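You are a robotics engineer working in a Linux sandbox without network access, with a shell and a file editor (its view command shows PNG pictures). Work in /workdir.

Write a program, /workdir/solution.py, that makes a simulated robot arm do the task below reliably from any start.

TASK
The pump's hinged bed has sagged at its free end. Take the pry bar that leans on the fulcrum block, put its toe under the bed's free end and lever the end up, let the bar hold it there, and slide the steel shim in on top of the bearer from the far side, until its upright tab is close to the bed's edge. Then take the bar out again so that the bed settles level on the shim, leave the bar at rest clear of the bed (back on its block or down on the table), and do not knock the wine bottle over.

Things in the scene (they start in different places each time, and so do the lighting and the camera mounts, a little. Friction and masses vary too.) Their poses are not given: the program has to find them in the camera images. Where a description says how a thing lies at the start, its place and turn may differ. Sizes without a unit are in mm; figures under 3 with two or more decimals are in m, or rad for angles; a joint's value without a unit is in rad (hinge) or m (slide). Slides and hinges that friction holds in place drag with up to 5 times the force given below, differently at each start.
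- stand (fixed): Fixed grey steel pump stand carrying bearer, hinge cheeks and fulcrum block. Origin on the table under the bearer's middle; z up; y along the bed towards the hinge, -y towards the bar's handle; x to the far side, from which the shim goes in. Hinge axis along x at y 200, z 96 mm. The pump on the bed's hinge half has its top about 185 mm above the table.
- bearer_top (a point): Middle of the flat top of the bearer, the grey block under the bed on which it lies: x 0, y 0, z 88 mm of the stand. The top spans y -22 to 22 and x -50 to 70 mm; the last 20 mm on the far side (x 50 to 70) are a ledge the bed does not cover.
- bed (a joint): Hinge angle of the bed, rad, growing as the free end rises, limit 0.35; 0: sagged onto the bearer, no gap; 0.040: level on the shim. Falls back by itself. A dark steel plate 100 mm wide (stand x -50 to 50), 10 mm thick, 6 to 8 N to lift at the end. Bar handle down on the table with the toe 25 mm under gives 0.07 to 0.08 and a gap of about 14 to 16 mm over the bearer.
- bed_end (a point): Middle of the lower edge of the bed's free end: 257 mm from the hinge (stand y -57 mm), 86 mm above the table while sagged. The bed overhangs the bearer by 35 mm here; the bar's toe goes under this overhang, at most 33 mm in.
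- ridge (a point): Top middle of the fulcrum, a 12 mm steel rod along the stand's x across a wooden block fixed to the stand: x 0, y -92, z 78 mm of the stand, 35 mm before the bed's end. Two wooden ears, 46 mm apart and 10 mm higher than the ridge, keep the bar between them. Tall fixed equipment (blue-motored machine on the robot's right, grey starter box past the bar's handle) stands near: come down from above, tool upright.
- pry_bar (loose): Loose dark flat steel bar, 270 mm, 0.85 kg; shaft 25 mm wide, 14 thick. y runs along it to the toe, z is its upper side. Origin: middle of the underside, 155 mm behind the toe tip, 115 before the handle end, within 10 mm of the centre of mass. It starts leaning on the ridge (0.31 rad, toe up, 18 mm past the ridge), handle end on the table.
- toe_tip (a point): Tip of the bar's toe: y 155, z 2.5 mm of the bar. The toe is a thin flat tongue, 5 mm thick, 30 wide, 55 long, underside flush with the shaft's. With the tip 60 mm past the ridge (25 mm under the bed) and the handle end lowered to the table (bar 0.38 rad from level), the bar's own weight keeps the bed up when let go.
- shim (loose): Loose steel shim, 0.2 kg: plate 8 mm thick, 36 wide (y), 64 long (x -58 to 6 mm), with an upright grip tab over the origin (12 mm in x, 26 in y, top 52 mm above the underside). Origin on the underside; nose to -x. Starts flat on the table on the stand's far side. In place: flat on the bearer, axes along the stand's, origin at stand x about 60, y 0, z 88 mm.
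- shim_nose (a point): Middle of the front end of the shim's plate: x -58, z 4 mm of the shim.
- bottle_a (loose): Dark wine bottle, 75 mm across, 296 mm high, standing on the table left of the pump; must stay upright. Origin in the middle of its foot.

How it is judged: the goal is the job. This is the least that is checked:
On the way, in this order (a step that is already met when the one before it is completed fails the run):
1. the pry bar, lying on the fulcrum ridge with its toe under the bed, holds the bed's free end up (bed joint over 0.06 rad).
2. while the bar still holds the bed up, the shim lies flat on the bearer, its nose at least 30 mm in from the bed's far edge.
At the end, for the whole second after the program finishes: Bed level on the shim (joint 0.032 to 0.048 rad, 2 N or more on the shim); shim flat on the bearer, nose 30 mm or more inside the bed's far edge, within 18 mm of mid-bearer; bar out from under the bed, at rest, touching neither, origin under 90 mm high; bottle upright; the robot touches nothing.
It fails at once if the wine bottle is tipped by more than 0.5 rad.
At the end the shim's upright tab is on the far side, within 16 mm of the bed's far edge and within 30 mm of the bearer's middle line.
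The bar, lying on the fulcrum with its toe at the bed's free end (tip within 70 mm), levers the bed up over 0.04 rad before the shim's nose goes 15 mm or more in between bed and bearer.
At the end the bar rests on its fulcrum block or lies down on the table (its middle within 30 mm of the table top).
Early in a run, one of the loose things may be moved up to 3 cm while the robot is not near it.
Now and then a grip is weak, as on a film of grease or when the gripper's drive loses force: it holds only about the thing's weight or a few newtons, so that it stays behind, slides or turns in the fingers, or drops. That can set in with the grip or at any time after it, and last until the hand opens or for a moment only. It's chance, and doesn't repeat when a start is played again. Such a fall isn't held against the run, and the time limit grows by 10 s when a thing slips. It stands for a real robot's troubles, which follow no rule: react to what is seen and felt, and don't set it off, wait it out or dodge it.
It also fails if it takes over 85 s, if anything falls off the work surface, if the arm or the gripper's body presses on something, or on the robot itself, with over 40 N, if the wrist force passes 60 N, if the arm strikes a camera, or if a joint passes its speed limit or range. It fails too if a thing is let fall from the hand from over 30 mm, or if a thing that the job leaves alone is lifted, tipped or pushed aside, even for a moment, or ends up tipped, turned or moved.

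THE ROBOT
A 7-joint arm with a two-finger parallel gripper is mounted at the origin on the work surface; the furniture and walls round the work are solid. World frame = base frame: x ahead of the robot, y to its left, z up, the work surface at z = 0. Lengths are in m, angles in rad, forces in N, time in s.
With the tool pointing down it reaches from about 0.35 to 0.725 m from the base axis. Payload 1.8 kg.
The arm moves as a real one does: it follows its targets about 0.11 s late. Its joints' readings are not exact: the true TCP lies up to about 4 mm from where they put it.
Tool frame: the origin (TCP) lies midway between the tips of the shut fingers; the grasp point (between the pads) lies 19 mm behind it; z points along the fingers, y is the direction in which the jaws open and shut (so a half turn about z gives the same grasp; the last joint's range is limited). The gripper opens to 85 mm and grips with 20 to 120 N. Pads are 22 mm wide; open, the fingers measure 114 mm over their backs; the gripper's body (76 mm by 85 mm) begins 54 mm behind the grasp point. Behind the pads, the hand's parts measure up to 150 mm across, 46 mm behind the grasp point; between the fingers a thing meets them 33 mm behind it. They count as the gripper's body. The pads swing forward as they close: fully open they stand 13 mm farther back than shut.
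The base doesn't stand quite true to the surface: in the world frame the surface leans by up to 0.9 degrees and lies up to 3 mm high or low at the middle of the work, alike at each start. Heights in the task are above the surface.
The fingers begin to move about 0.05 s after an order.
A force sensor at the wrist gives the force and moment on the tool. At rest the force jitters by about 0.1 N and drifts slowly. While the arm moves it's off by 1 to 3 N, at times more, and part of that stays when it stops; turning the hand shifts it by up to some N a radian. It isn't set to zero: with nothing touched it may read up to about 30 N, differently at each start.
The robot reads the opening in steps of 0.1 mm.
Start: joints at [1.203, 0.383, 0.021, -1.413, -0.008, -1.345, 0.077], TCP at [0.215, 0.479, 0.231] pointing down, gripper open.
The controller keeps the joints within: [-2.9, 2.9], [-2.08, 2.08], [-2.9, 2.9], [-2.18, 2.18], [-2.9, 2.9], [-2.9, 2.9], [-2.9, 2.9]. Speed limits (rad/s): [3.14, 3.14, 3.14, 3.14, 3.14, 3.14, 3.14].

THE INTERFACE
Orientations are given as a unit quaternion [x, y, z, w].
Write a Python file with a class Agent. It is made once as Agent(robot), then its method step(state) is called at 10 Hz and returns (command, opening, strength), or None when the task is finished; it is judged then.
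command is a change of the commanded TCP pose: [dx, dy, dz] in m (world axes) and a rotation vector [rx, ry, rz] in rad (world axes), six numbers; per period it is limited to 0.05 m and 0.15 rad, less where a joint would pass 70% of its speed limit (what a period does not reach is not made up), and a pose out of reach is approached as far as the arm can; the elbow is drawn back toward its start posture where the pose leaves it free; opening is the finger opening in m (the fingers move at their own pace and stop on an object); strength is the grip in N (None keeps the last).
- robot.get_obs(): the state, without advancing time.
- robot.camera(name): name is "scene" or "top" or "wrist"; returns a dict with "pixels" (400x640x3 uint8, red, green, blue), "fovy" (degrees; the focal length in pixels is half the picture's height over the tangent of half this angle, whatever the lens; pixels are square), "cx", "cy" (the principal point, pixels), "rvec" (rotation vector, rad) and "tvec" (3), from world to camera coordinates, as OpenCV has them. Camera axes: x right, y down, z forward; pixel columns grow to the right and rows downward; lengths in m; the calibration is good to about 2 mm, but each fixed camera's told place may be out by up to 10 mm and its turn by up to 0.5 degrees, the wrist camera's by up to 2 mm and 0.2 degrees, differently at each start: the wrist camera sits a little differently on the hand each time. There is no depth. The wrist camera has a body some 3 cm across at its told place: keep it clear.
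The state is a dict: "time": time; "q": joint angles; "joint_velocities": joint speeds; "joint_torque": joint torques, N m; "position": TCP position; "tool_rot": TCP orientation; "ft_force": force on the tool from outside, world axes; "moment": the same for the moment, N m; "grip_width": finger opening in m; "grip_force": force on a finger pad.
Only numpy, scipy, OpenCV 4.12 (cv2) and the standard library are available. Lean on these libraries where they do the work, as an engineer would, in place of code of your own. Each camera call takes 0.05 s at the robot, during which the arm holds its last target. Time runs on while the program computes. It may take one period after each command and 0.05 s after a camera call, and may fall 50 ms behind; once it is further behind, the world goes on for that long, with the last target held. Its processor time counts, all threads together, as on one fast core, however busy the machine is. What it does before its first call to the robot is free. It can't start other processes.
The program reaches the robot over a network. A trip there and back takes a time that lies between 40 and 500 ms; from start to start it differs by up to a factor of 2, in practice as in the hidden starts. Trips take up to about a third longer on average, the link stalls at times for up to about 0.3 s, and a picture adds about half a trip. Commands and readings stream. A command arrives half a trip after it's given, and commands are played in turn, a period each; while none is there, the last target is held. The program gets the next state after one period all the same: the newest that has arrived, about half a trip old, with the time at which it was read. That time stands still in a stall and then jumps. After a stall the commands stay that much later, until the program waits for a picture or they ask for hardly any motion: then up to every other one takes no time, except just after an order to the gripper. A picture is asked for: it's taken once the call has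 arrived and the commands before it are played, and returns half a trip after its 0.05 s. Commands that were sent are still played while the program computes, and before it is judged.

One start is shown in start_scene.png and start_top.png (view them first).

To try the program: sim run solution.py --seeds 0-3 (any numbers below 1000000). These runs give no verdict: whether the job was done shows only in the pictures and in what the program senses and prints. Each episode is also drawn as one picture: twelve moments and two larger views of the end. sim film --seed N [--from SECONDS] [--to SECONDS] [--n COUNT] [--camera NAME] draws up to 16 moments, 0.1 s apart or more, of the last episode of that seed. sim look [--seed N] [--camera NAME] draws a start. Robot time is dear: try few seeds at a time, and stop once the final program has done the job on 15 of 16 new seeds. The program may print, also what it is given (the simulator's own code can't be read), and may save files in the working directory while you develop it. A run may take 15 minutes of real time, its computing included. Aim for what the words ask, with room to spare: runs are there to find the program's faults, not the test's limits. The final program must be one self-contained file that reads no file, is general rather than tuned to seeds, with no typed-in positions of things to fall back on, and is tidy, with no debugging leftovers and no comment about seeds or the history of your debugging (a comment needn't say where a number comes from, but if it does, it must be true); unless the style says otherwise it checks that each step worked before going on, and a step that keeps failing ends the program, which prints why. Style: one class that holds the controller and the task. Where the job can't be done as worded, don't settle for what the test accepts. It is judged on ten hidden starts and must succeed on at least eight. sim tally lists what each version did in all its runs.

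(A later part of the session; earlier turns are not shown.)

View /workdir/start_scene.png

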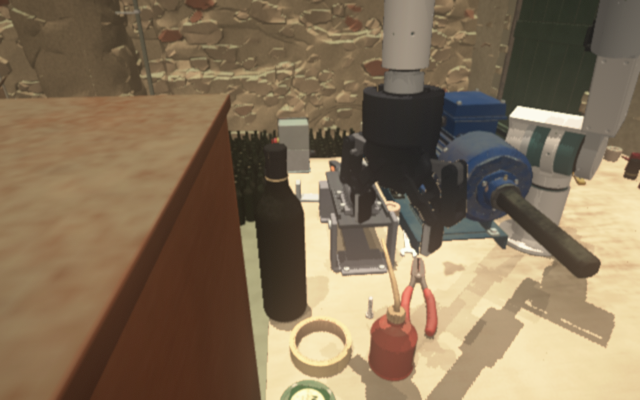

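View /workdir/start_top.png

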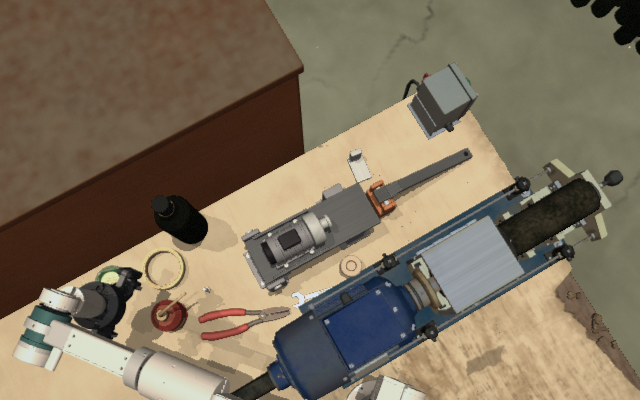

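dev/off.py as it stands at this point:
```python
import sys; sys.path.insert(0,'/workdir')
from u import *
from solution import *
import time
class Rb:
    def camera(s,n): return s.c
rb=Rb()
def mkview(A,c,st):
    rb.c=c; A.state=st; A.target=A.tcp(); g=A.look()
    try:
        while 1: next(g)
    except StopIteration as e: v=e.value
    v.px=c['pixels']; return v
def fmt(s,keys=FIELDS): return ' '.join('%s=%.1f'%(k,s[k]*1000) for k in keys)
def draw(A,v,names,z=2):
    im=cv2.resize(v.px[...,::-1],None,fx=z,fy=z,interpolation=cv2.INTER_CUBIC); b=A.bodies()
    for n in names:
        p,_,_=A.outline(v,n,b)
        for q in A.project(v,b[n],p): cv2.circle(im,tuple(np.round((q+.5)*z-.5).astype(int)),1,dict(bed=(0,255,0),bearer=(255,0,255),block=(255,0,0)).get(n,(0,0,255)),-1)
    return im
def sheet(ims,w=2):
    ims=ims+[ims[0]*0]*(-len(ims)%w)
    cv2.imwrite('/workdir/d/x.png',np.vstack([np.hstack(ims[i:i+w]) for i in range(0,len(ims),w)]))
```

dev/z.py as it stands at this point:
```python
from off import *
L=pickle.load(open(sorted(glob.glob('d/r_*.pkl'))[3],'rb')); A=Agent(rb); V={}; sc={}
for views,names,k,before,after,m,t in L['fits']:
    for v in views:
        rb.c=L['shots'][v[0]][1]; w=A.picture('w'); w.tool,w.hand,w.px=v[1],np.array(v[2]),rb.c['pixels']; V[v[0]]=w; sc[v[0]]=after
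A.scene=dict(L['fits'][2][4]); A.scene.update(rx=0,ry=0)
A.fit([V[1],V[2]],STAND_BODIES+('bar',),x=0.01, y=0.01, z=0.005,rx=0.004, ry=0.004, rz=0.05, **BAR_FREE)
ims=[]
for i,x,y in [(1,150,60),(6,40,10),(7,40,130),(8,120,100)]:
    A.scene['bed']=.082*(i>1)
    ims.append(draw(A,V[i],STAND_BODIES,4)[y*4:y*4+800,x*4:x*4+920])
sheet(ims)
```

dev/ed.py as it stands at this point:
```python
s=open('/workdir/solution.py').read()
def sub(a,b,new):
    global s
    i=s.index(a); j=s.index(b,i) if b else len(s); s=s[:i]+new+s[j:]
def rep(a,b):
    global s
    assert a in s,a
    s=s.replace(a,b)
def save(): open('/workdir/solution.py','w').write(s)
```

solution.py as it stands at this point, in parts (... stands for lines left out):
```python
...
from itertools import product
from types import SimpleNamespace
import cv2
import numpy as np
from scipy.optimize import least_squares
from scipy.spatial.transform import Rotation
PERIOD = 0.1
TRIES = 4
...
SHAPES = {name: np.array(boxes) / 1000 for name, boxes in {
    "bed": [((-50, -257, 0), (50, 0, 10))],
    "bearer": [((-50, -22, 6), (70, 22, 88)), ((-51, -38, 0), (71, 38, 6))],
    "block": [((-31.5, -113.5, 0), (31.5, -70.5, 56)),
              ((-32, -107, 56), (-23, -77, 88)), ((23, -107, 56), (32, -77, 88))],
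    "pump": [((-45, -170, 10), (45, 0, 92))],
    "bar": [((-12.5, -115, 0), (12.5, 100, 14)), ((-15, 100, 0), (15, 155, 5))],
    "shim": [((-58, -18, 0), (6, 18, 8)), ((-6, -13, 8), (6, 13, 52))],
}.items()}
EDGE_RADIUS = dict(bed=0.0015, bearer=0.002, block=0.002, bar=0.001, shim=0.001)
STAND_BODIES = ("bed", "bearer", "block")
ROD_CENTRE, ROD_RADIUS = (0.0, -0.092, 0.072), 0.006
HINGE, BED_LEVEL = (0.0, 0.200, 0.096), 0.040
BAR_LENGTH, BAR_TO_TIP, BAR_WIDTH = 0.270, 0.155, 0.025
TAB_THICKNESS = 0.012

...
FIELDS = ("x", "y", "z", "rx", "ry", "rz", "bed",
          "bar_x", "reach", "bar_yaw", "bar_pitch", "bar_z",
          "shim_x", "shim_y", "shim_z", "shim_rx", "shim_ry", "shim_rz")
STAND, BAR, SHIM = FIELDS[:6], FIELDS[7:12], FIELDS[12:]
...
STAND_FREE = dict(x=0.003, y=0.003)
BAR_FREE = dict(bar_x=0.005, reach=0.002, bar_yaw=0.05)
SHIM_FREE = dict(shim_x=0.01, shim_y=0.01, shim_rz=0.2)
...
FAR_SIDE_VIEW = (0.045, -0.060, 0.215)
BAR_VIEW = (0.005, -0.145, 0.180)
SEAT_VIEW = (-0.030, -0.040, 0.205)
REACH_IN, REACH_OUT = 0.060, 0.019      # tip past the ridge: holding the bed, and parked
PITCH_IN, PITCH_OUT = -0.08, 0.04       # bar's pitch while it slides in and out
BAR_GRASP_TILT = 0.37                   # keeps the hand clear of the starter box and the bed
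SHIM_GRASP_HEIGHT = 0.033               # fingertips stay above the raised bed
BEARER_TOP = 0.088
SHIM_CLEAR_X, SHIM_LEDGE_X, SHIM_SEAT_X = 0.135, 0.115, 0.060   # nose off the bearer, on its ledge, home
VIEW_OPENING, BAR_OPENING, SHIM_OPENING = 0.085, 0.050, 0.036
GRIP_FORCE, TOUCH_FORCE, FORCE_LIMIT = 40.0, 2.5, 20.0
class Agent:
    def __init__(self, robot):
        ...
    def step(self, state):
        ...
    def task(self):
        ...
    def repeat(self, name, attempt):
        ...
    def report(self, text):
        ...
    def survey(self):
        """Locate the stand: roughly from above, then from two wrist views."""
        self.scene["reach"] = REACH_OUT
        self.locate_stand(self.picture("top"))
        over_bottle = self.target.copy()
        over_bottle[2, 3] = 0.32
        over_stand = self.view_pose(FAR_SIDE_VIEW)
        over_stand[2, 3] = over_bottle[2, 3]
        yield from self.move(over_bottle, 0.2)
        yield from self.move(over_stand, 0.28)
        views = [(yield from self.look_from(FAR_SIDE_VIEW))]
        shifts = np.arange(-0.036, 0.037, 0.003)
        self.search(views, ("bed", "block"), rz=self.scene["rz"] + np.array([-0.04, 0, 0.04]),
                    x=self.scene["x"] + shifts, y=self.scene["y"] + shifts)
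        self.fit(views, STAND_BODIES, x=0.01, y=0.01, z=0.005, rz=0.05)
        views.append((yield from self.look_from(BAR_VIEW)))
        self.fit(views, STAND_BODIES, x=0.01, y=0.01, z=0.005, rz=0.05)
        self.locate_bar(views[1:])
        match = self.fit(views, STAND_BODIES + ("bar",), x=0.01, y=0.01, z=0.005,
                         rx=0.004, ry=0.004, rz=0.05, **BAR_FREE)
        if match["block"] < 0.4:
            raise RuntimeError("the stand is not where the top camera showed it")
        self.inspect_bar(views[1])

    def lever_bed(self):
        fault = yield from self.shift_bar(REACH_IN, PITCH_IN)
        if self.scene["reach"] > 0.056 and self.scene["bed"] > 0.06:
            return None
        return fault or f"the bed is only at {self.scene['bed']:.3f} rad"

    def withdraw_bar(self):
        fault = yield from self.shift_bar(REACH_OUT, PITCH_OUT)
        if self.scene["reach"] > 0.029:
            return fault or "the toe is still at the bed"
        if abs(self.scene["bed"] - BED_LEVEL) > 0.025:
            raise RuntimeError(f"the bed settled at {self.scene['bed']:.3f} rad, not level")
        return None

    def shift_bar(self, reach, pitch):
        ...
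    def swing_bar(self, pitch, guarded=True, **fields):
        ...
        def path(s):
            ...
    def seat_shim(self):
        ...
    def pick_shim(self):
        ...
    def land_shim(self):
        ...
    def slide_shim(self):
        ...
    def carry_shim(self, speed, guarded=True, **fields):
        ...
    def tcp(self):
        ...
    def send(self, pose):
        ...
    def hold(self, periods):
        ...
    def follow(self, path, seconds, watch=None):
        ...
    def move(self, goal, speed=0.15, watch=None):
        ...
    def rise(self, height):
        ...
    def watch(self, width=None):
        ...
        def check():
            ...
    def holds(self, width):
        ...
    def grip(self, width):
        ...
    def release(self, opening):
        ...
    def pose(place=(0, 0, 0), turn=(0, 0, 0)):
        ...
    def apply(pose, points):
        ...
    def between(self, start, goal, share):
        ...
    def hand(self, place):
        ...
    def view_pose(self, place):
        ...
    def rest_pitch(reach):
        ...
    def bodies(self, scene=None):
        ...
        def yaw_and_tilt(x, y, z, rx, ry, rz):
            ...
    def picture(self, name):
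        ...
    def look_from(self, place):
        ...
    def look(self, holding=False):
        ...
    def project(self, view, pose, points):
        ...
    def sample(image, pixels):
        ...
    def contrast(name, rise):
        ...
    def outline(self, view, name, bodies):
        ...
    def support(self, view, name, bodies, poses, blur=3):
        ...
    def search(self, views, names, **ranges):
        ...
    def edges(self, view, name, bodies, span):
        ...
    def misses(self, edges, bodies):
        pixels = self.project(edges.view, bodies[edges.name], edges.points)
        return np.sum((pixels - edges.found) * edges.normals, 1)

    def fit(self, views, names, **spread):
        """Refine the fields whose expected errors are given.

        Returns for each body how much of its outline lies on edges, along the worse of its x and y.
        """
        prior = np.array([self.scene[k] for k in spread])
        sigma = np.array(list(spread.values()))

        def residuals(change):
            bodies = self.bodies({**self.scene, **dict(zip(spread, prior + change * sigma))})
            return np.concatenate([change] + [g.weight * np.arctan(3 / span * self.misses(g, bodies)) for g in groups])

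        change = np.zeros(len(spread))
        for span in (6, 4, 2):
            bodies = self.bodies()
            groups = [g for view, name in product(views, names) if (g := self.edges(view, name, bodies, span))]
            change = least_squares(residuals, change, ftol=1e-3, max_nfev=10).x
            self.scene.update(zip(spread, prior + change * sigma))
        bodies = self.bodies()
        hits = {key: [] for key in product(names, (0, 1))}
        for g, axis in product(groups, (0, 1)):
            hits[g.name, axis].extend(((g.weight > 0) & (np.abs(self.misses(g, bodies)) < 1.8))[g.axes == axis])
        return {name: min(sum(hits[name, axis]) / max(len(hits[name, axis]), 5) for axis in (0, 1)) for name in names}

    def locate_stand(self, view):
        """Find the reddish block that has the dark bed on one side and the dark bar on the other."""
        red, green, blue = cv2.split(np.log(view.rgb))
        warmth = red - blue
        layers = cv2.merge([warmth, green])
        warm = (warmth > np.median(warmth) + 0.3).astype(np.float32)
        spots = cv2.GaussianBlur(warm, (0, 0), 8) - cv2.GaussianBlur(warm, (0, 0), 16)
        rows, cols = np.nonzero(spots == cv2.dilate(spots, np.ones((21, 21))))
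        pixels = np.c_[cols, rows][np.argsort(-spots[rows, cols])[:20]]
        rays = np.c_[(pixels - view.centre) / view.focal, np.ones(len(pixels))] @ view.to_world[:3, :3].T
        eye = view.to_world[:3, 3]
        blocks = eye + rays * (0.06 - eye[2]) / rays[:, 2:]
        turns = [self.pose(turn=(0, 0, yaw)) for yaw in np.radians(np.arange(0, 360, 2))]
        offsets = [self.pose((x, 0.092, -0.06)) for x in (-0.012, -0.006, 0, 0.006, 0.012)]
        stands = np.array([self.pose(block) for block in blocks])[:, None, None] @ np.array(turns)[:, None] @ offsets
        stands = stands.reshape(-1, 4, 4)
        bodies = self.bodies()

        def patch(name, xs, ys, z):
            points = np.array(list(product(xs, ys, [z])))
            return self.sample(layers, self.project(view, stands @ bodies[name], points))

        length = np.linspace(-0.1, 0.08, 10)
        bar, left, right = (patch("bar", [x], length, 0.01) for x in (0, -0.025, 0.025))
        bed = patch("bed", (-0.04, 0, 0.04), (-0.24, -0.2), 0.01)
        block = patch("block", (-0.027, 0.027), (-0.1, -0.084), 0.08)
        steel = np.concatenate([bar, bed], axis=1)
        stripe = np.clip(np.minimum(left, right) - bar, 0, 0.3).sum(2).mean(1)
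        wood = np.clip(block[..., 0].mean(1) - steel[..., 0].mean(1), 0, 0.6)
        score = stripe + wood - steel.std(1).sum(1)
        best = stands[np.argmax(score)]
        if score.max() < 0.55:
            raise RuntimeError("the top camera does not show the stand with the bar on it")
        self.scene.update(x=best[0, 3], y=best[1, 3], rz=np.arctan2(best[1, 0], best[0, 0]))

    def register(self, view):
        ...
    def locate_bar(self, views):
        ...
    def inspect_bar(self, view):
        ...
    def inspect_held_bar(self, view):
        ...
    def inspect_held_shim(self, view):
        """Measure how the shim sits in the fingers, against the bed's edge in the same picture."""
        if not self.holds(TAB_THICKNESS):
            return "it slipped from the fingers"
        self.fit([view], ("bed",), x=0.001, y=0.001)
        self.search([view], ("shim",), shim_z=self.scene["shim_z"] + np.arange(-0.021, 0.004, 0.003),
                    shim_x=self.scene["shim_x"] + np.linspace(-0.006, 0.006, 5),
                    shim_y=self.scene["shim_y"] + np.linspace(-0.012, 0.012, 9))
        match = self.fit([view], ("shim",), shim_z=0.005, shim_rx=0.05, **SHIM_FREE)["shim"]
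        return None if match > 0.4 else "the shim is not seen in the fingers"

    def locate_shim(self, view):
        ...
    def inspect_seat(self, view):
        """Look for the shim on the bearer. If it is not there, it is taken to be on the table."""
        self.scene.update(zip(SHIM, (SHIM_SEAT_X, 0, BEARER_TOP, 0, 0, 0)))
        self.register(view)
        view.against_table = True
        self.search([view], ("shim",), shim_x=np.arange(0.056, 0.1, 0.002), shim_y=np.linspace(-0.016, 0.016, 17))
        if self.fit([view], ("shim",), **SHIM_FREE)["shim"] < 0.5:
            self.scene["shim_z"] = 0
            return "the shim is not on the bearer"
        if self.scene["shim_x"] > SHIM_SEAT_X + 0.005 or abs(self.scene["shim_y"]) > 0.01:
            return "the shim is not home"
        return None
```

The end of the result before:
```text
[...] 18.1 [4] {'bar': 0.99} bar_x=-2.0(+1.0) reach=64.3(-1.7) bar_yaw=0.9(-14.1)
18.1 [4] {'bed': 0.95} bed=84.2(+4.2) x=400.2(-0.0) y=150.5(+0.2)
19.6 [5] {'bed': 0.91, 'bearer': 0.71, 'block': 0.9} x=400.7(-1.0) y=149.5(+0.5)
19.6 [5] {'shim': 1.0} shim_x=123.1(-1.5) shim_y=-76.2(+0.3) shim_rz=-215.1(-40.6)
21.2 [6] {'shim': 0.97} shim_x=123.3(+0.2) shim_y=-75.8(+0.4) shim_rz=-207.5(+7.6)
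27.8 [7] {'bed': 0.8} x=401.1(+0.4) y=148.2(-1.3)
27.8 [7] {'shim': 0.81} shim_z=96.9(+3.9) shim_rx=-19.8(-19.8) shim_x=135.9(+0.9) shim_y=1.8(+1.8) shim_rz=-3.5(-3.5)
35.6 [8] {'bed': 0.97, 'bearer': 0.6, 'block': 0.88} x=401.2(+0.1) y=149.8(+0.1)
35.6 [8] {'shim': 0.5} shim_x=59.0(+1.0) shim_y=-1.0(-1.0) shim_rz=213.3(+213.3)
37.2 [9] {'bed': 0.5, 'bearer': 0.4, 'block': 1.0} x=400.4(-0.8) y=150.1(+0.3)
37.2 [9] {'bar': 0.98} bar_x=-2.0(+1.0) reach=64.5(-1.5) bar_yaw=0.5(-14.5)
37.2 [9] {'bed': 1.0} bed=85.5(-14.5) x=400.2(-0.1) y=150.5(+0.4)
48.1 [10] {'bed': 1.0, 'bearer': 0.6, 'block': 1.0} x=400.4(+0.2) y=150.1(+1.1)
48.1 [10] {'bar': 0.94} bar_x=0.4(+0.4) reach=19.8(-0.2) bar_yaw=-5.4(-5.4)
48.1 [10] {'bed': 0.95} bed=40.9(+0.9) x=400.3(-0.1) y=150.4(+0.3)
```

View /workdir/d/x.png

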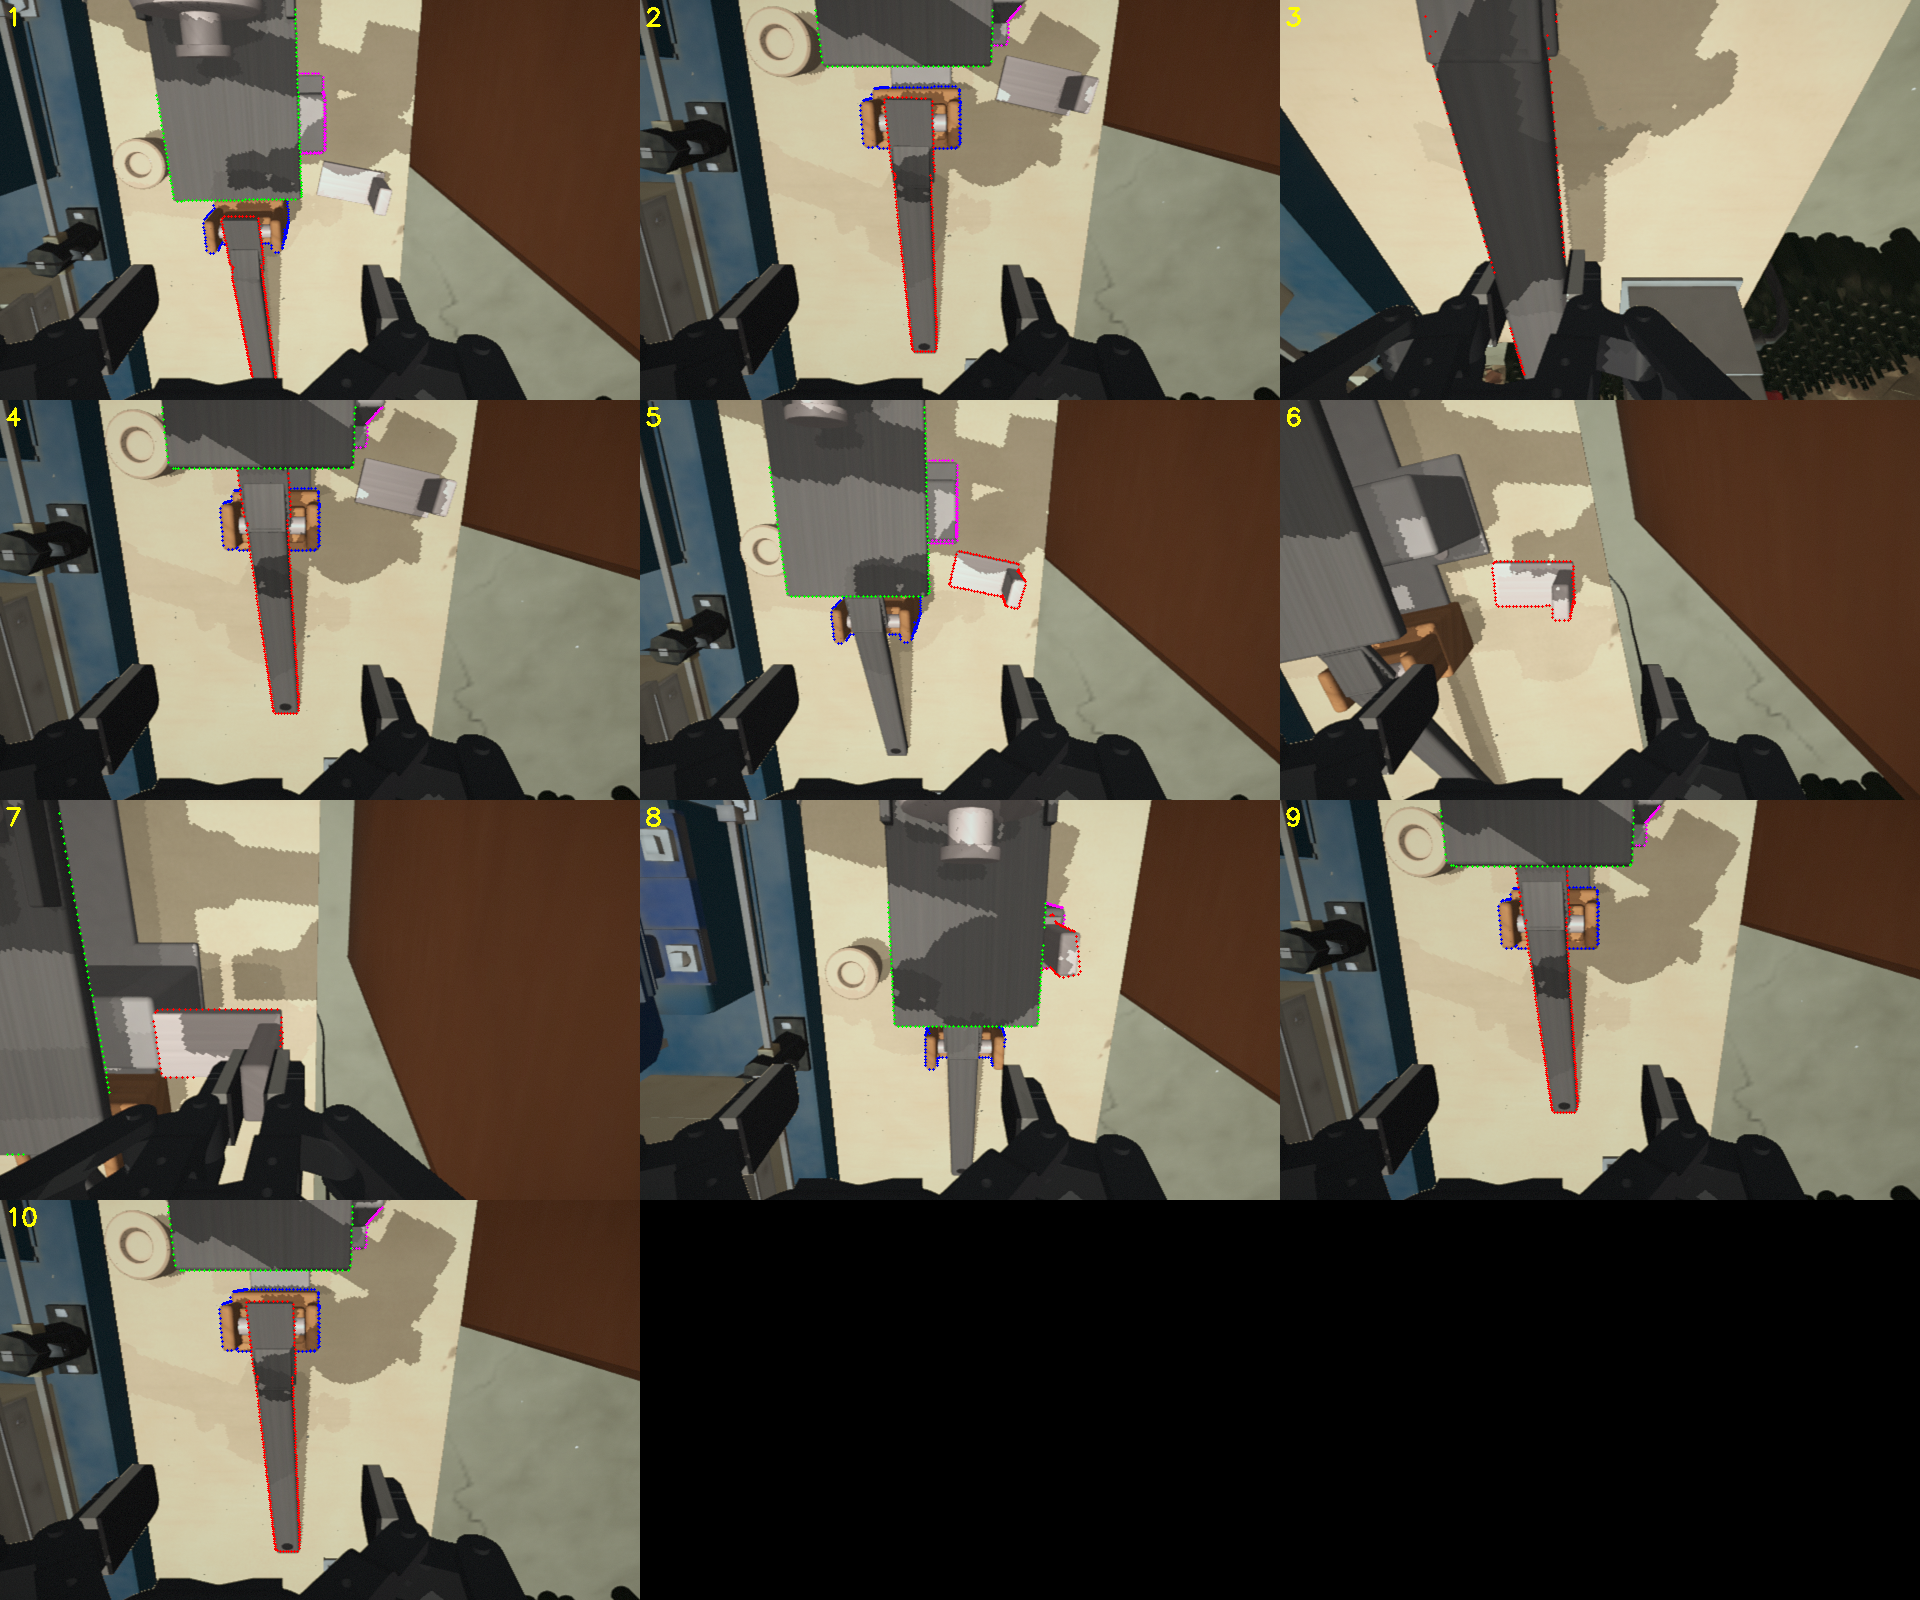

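```bash
cd /workdir; cat > dev/z.py <<'E'
from off import *
ims=[]
for f in sorted(glob.glob('d/r_*.pkl'))[-4:]:
    L=pickle.load(open(f,'rb')); A=Agent(rb); V={}; sc={}
    for views,names,k,before,after,m,t in L['fits']:
        for v in views:
            rb.c=L['shots'][v[0]][1]; w=A.picture('w'); w.tool,w.hand,w.px=v[1],np.array(v[2]),rb.c['pixels']; V[v[0]]=w; sc[v[0]]=after
    for i,x,y,n in [(8,370,90,'shim'),(2,240,280,'bar'),(7,130,195,'shim')]:
        A.scene=sc[i]; V[i].against_table=i==8
        if i==8: A.scene['shim_rz']=0
        z=6 if i!=7 else 3
        ims.append(draw(A,V[i],[n],z)[y*z:y*z+570,x*z:x*z+600][:480 if 0 else 570])
sheet([np.vstack(ims[i:i+3]) for i in range(0,12,3)],4)
E
python3 dev/z.py
```

View /workdir/d/x.png

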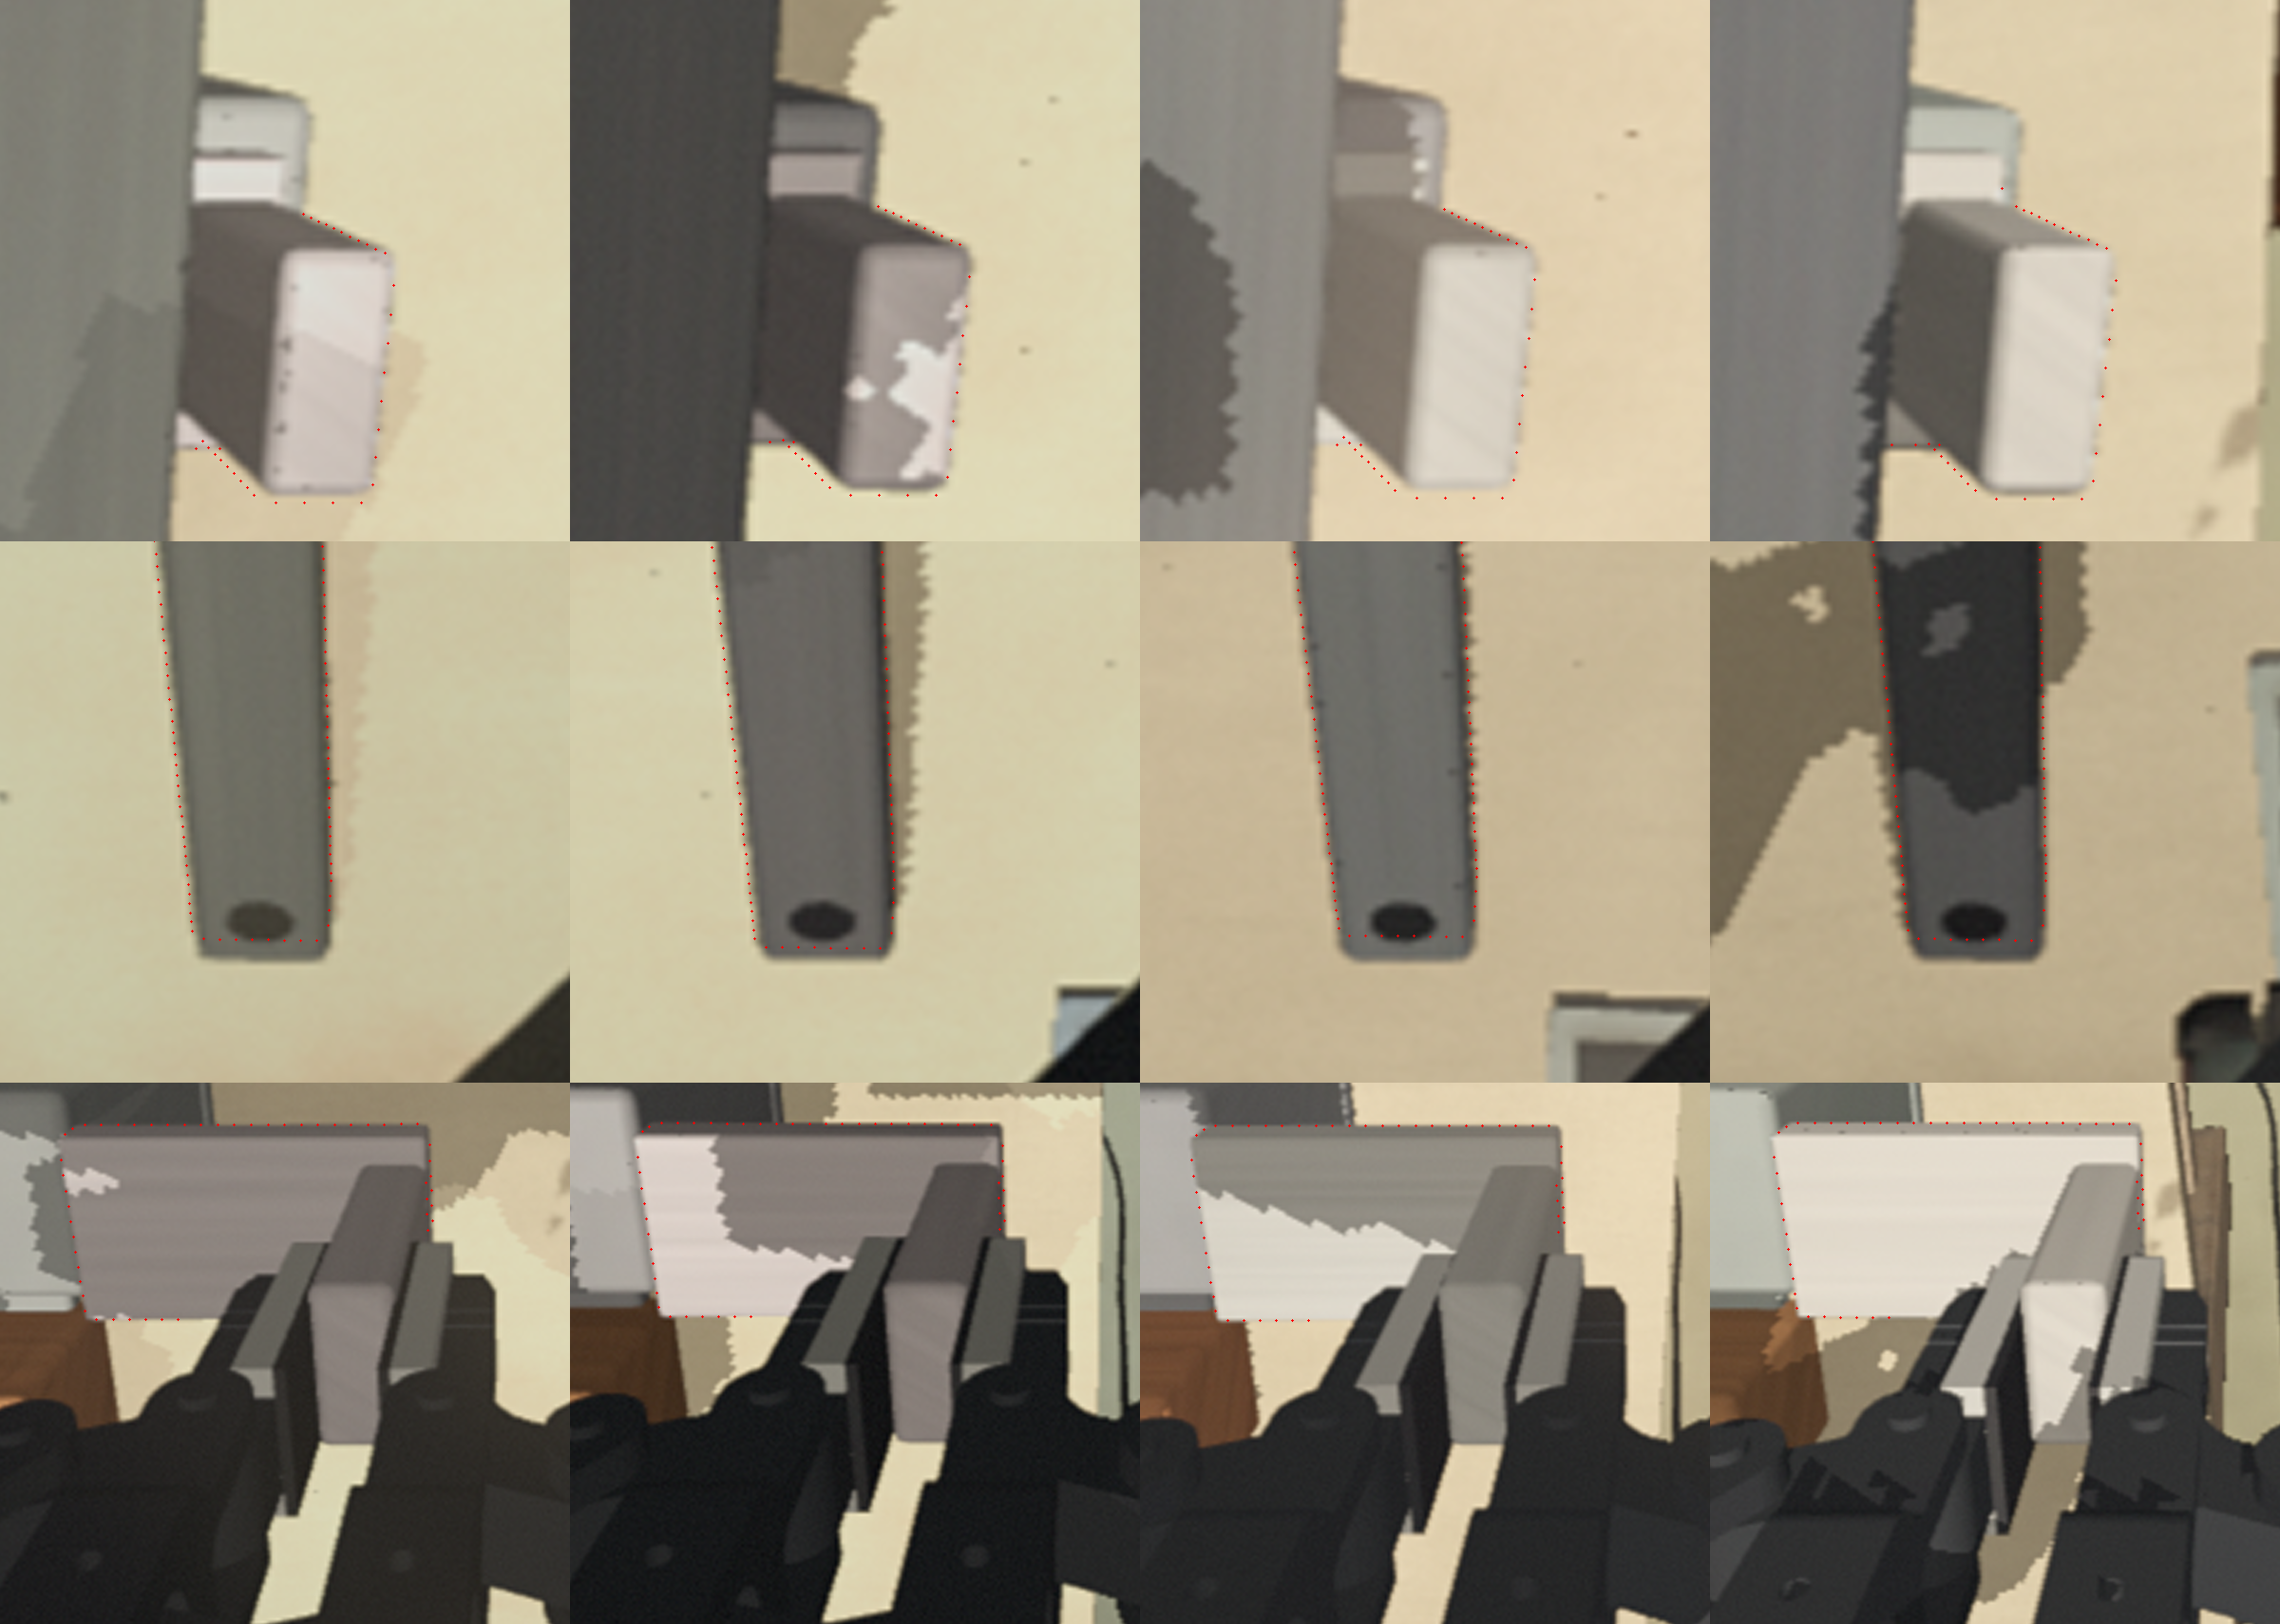

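```bash
cd /workdir; python3 - <<'E'
import sys; sys.path.insert(0,'dev')
from ed import *
rep("rx=0.004, ry=0.004","rx=0.012, ry=0.008")
rep("bar=0.001, shim=0.001","bar=0.001, shim=0.0015")
rep("np.array([-0.04, 0, 0.04])","np.linspace(-0.15, 0.15, 7)")
sub('''        hits = {key: []''','    def locate_stand','''        hits = {key: [] for key in product(names, (True, False))}
        for g, lengthwise in product(groups, (True, False)):
            on_edge = (g.weight > 0) & (np.abs(self.misses(g, bodies)) < 2)
            hits[g.name, lengthwise].extend(on_edge[(g.axes == 1) == lengthwise])
        shares = {key: sum(found) / max(len(found), 5) for key, found in hits.items()}
        return {name: min(shares[name, True], shares[name, False]) for name in names}

''')
rep("Returns for each body how much of its outline lies on edges, along the worse of its x and y.","Returns for each body the share of its outline that lies on edges: of the parts along\n        its y or of those across it, whichever is worse.")
rep('''        match = self.fit([view], ("shim",), shim_z=0.005, shim_rx=0.05, **SHIM_FREE)["shim"]
        return None if match > 0.4 else "the shim is not seen in the fingers"
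''','''        self.fit([view], ("shim",), shim_x=0.003, shim_y=0.005, shim_z=0.005, shim_rx=0.05, shim_rz=0.02)
        return None
''')
rep('''if self.fit([view], ("shim",), **SHIM_FREE)["shim"] < 0.5:''','''if self.fit([view], ("shim",), shim_x=0.003, shim_y=0.003, shim_rz=0.02)["shim"] < 0.5:''')
rep('self.scene["reach"] > 0.056 and self.scene["bed"] > 0.06:','self.scene["reach"] > 0.050 and self.scene["bed"] > 0.066:')
rep("BED_LEVEL) > 0.025","BED_LEVEL) > 0.012")
save()
E
cat > dev/replay.py <<'E'
from off import *
class B(Agent):
    def fit(s,views,names,**k):
        m=super().fit(views,names,**k); s.m=m; return m
for f in sorted(glob.glob('d/r_*.pkl'))[-int(sys.argv[1]):]:
    L=pickle.load(open(f,'rb')); A=B(rb); V={}; sc={}
    for views,names,k,before,after,m,t in L['fits']:
        for v in views:
            rb.c=L['shots'][v[0]][1]; w=A.picture('w'); w.tool,w.hand,w.px=v[1],np.array(v[2]),rb.c['pixels']; V[v[0]]=w; sc.setdefault(v[0],before)
    A.scene=dict(L['fits'][3][3]); A.scene.update(rx=0,ry=0)
    m=A.fit([V[1],V[2]],STAND_BODIES+('bar',),x=0.01, y=0.01, z=0.005,rx=0.012, ry=0.008, rz=0.05, **BAR_FREE)
    print(fmt(A.scene,STAND+BAR[:3]),{k:round(float(x),2) for k,x in m.items()})
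    for i in (2,4,9,10):
        A.inspect_bar(V[i]); print('  ',i,fmt(A.scene,('bed',)+BAR[:3]),A.locate_bar([V[i]]))
    A.scene['bed']=sc[8]['bed']
    print('  ',A.inspect_seat(V[8]),A.m,fmt(A.scene,SHIM))
    print('  empty:',A.inspect_seat(V[5]),A.m,fmt(A.scene,SHIM))
E
python3 dev/replay.py 4
```

```text
x=427.9 y=78.9 z=-3.7 rx=-10.3 ry=1.7 rz=426.5 bar_x=2.1 reach=19.9 bar_yaw=-17.6 {'bed': 1.0, 'bearer': 0.6, 'block': 0.93, 'bar': 0.81}
   2 bed=-1.7 bar_x=2.3 reach=19.5 bar_yaw=-17.0 0.9259259259259259
   4 bed=71.2 bar_x=-2.1 reach=58.7 bar_yaw=0.0 0.9333333333333333
   9 bed=70.9 bar_x=-2.2 reach=58.6 bar_yaw=-0.1 0.8666666666666667
   10 bed=37.8 bar_x=0.3 reach=21.1 bar_yaw=-10.6 0.8888888888888888
   None {'shim': np.float64(0.9615384615384616)} shim_x=58.7 shim_y=-2.7 shim_z=88.0 shim_rx=0.0 shim_ry=0.0 shim_rz=1.1
  empty: None {'shim': np.float64(0.9047619047619048)} shim_x=63.9 shim_y=-2.5 shim_z=88.0 shim_rx=0.0 shim_ry=0.0 shim_rz=-4.3
x=400.6 y=149.5 z=-3.7 rx=-11.6 ry=2.5 rz=537.8 bar_x=-1.7 reach=19.7 bar_yaw=-16.8 {'bed': 1.0, 'bearer': 1.0, 'block': 0.96, 'bar': 0.93}
   2 bed=-0.7 bar_x=-1.5 reach=19.4 bar_yaw=-16.8 0.9615384615384616
   4 bed=83.0 bar_x=-2.1 reach=65.5 bar_yaw=0.7 0.9333333333333333
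   9 bed=84.0 bar_x=-2.0 reach=65.6 bar_yaw=0.8 0.9333333333333333
   10 bed=39.5 bar_x=0.4 reach=19.6 bar_yaw=-5.5 0.9259259259259259
   None {'shim': np.float64(1.0)} shim_x=59.2 shim_y=-1.5 shim_z=88.0 shim_rx=0.0 shim_ry=0.0 shim_rz=2.2
  empty: None {'shim': np.float64(0.9047619047619048)} shim_x=64.1 shim_y=-2.1 shim_z=88.0 shim_rx=0.0 shim_ry=0.0 shim_rz=0.6
x=398.1 y=146.0 z=-2.4 rx=-1.5 ry=1.5 rz=580.8 bar_x=-0.9 reach=20.4 bar_yaw=-5.1 {'bed': 0.73, 'bearer': 0.98, 'block': 0.95, 'bar': 0.67}
   2 bed=0.1 bar_x=-0.7 reach=20.2 bar_yaw=-5.2 0.5925925925925926
   4 bed=77.5 bar_x=-3.3 reach=59.2 bar_yaw=9.7 0.9333333333333333
   9 bed=77.9 bar_x=-3.5 reach=58.6 bar_yaw=9.7 0.9333333333333333
   10 bed=39.5 bar_x=-1.2 reach=21.7 bar_yaw=-7.9 0.5925925925925926
   None {'shim': np.float64(0.9259259259259259)} shim_x=59.0 shim_y=-1.8 shim_z=88.0 shim_rx=0.0 shim_ry=0.0 shim_rz=4.0
  empty: None {'shim': np.float64(1.0)} shim_x=64.1 shim_y=-2.1 shim_z=88.0 shim_rx=0.0 shim_ry=0.0 shim_rz=-8.1
x=455.2 y=98.2 z=-2.3 rx=-3.9 ry=2.7 rz=427.8 bar_x=2.6 reach=19.9 bar_yaw=-21.0 {'bed': 1.0, 'bearer': 0.89, 'block': 0.98, 'bar': 0.71}
   2 bed=-1.3 bar_x=2.7 reach=19.8 bar_yaw=-21.6 0.5925925925925926
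   4 bed=72.0 bar_x=-1.6 reach=56.9 bar_yaw=1.1 0.9333333333333333
   9 bed=72.7 bar_x=-1.8 reach=57.0 bar_yaw=1.5 0.9333333333333333
   10 bed=40.2 bar_x=0.6 reach=21.0 bar_yaw=-7.8 0.5925925925925926
   None {'shim': np.float64(0.8888888888888888)} shim_x=59.9 shim_y=-1.2 shim_z=88.0 shim_rx=0.0 shim_ry=0.0 shim_rz=6.0
  empty: None {'shim': np.float64(0.9047619047619048)} shim_x=64.2 shim_y=-2.4 shim_z=88.0 shim_rx=0.0 shim_ry=0.0 shim_rz=-2.7
```

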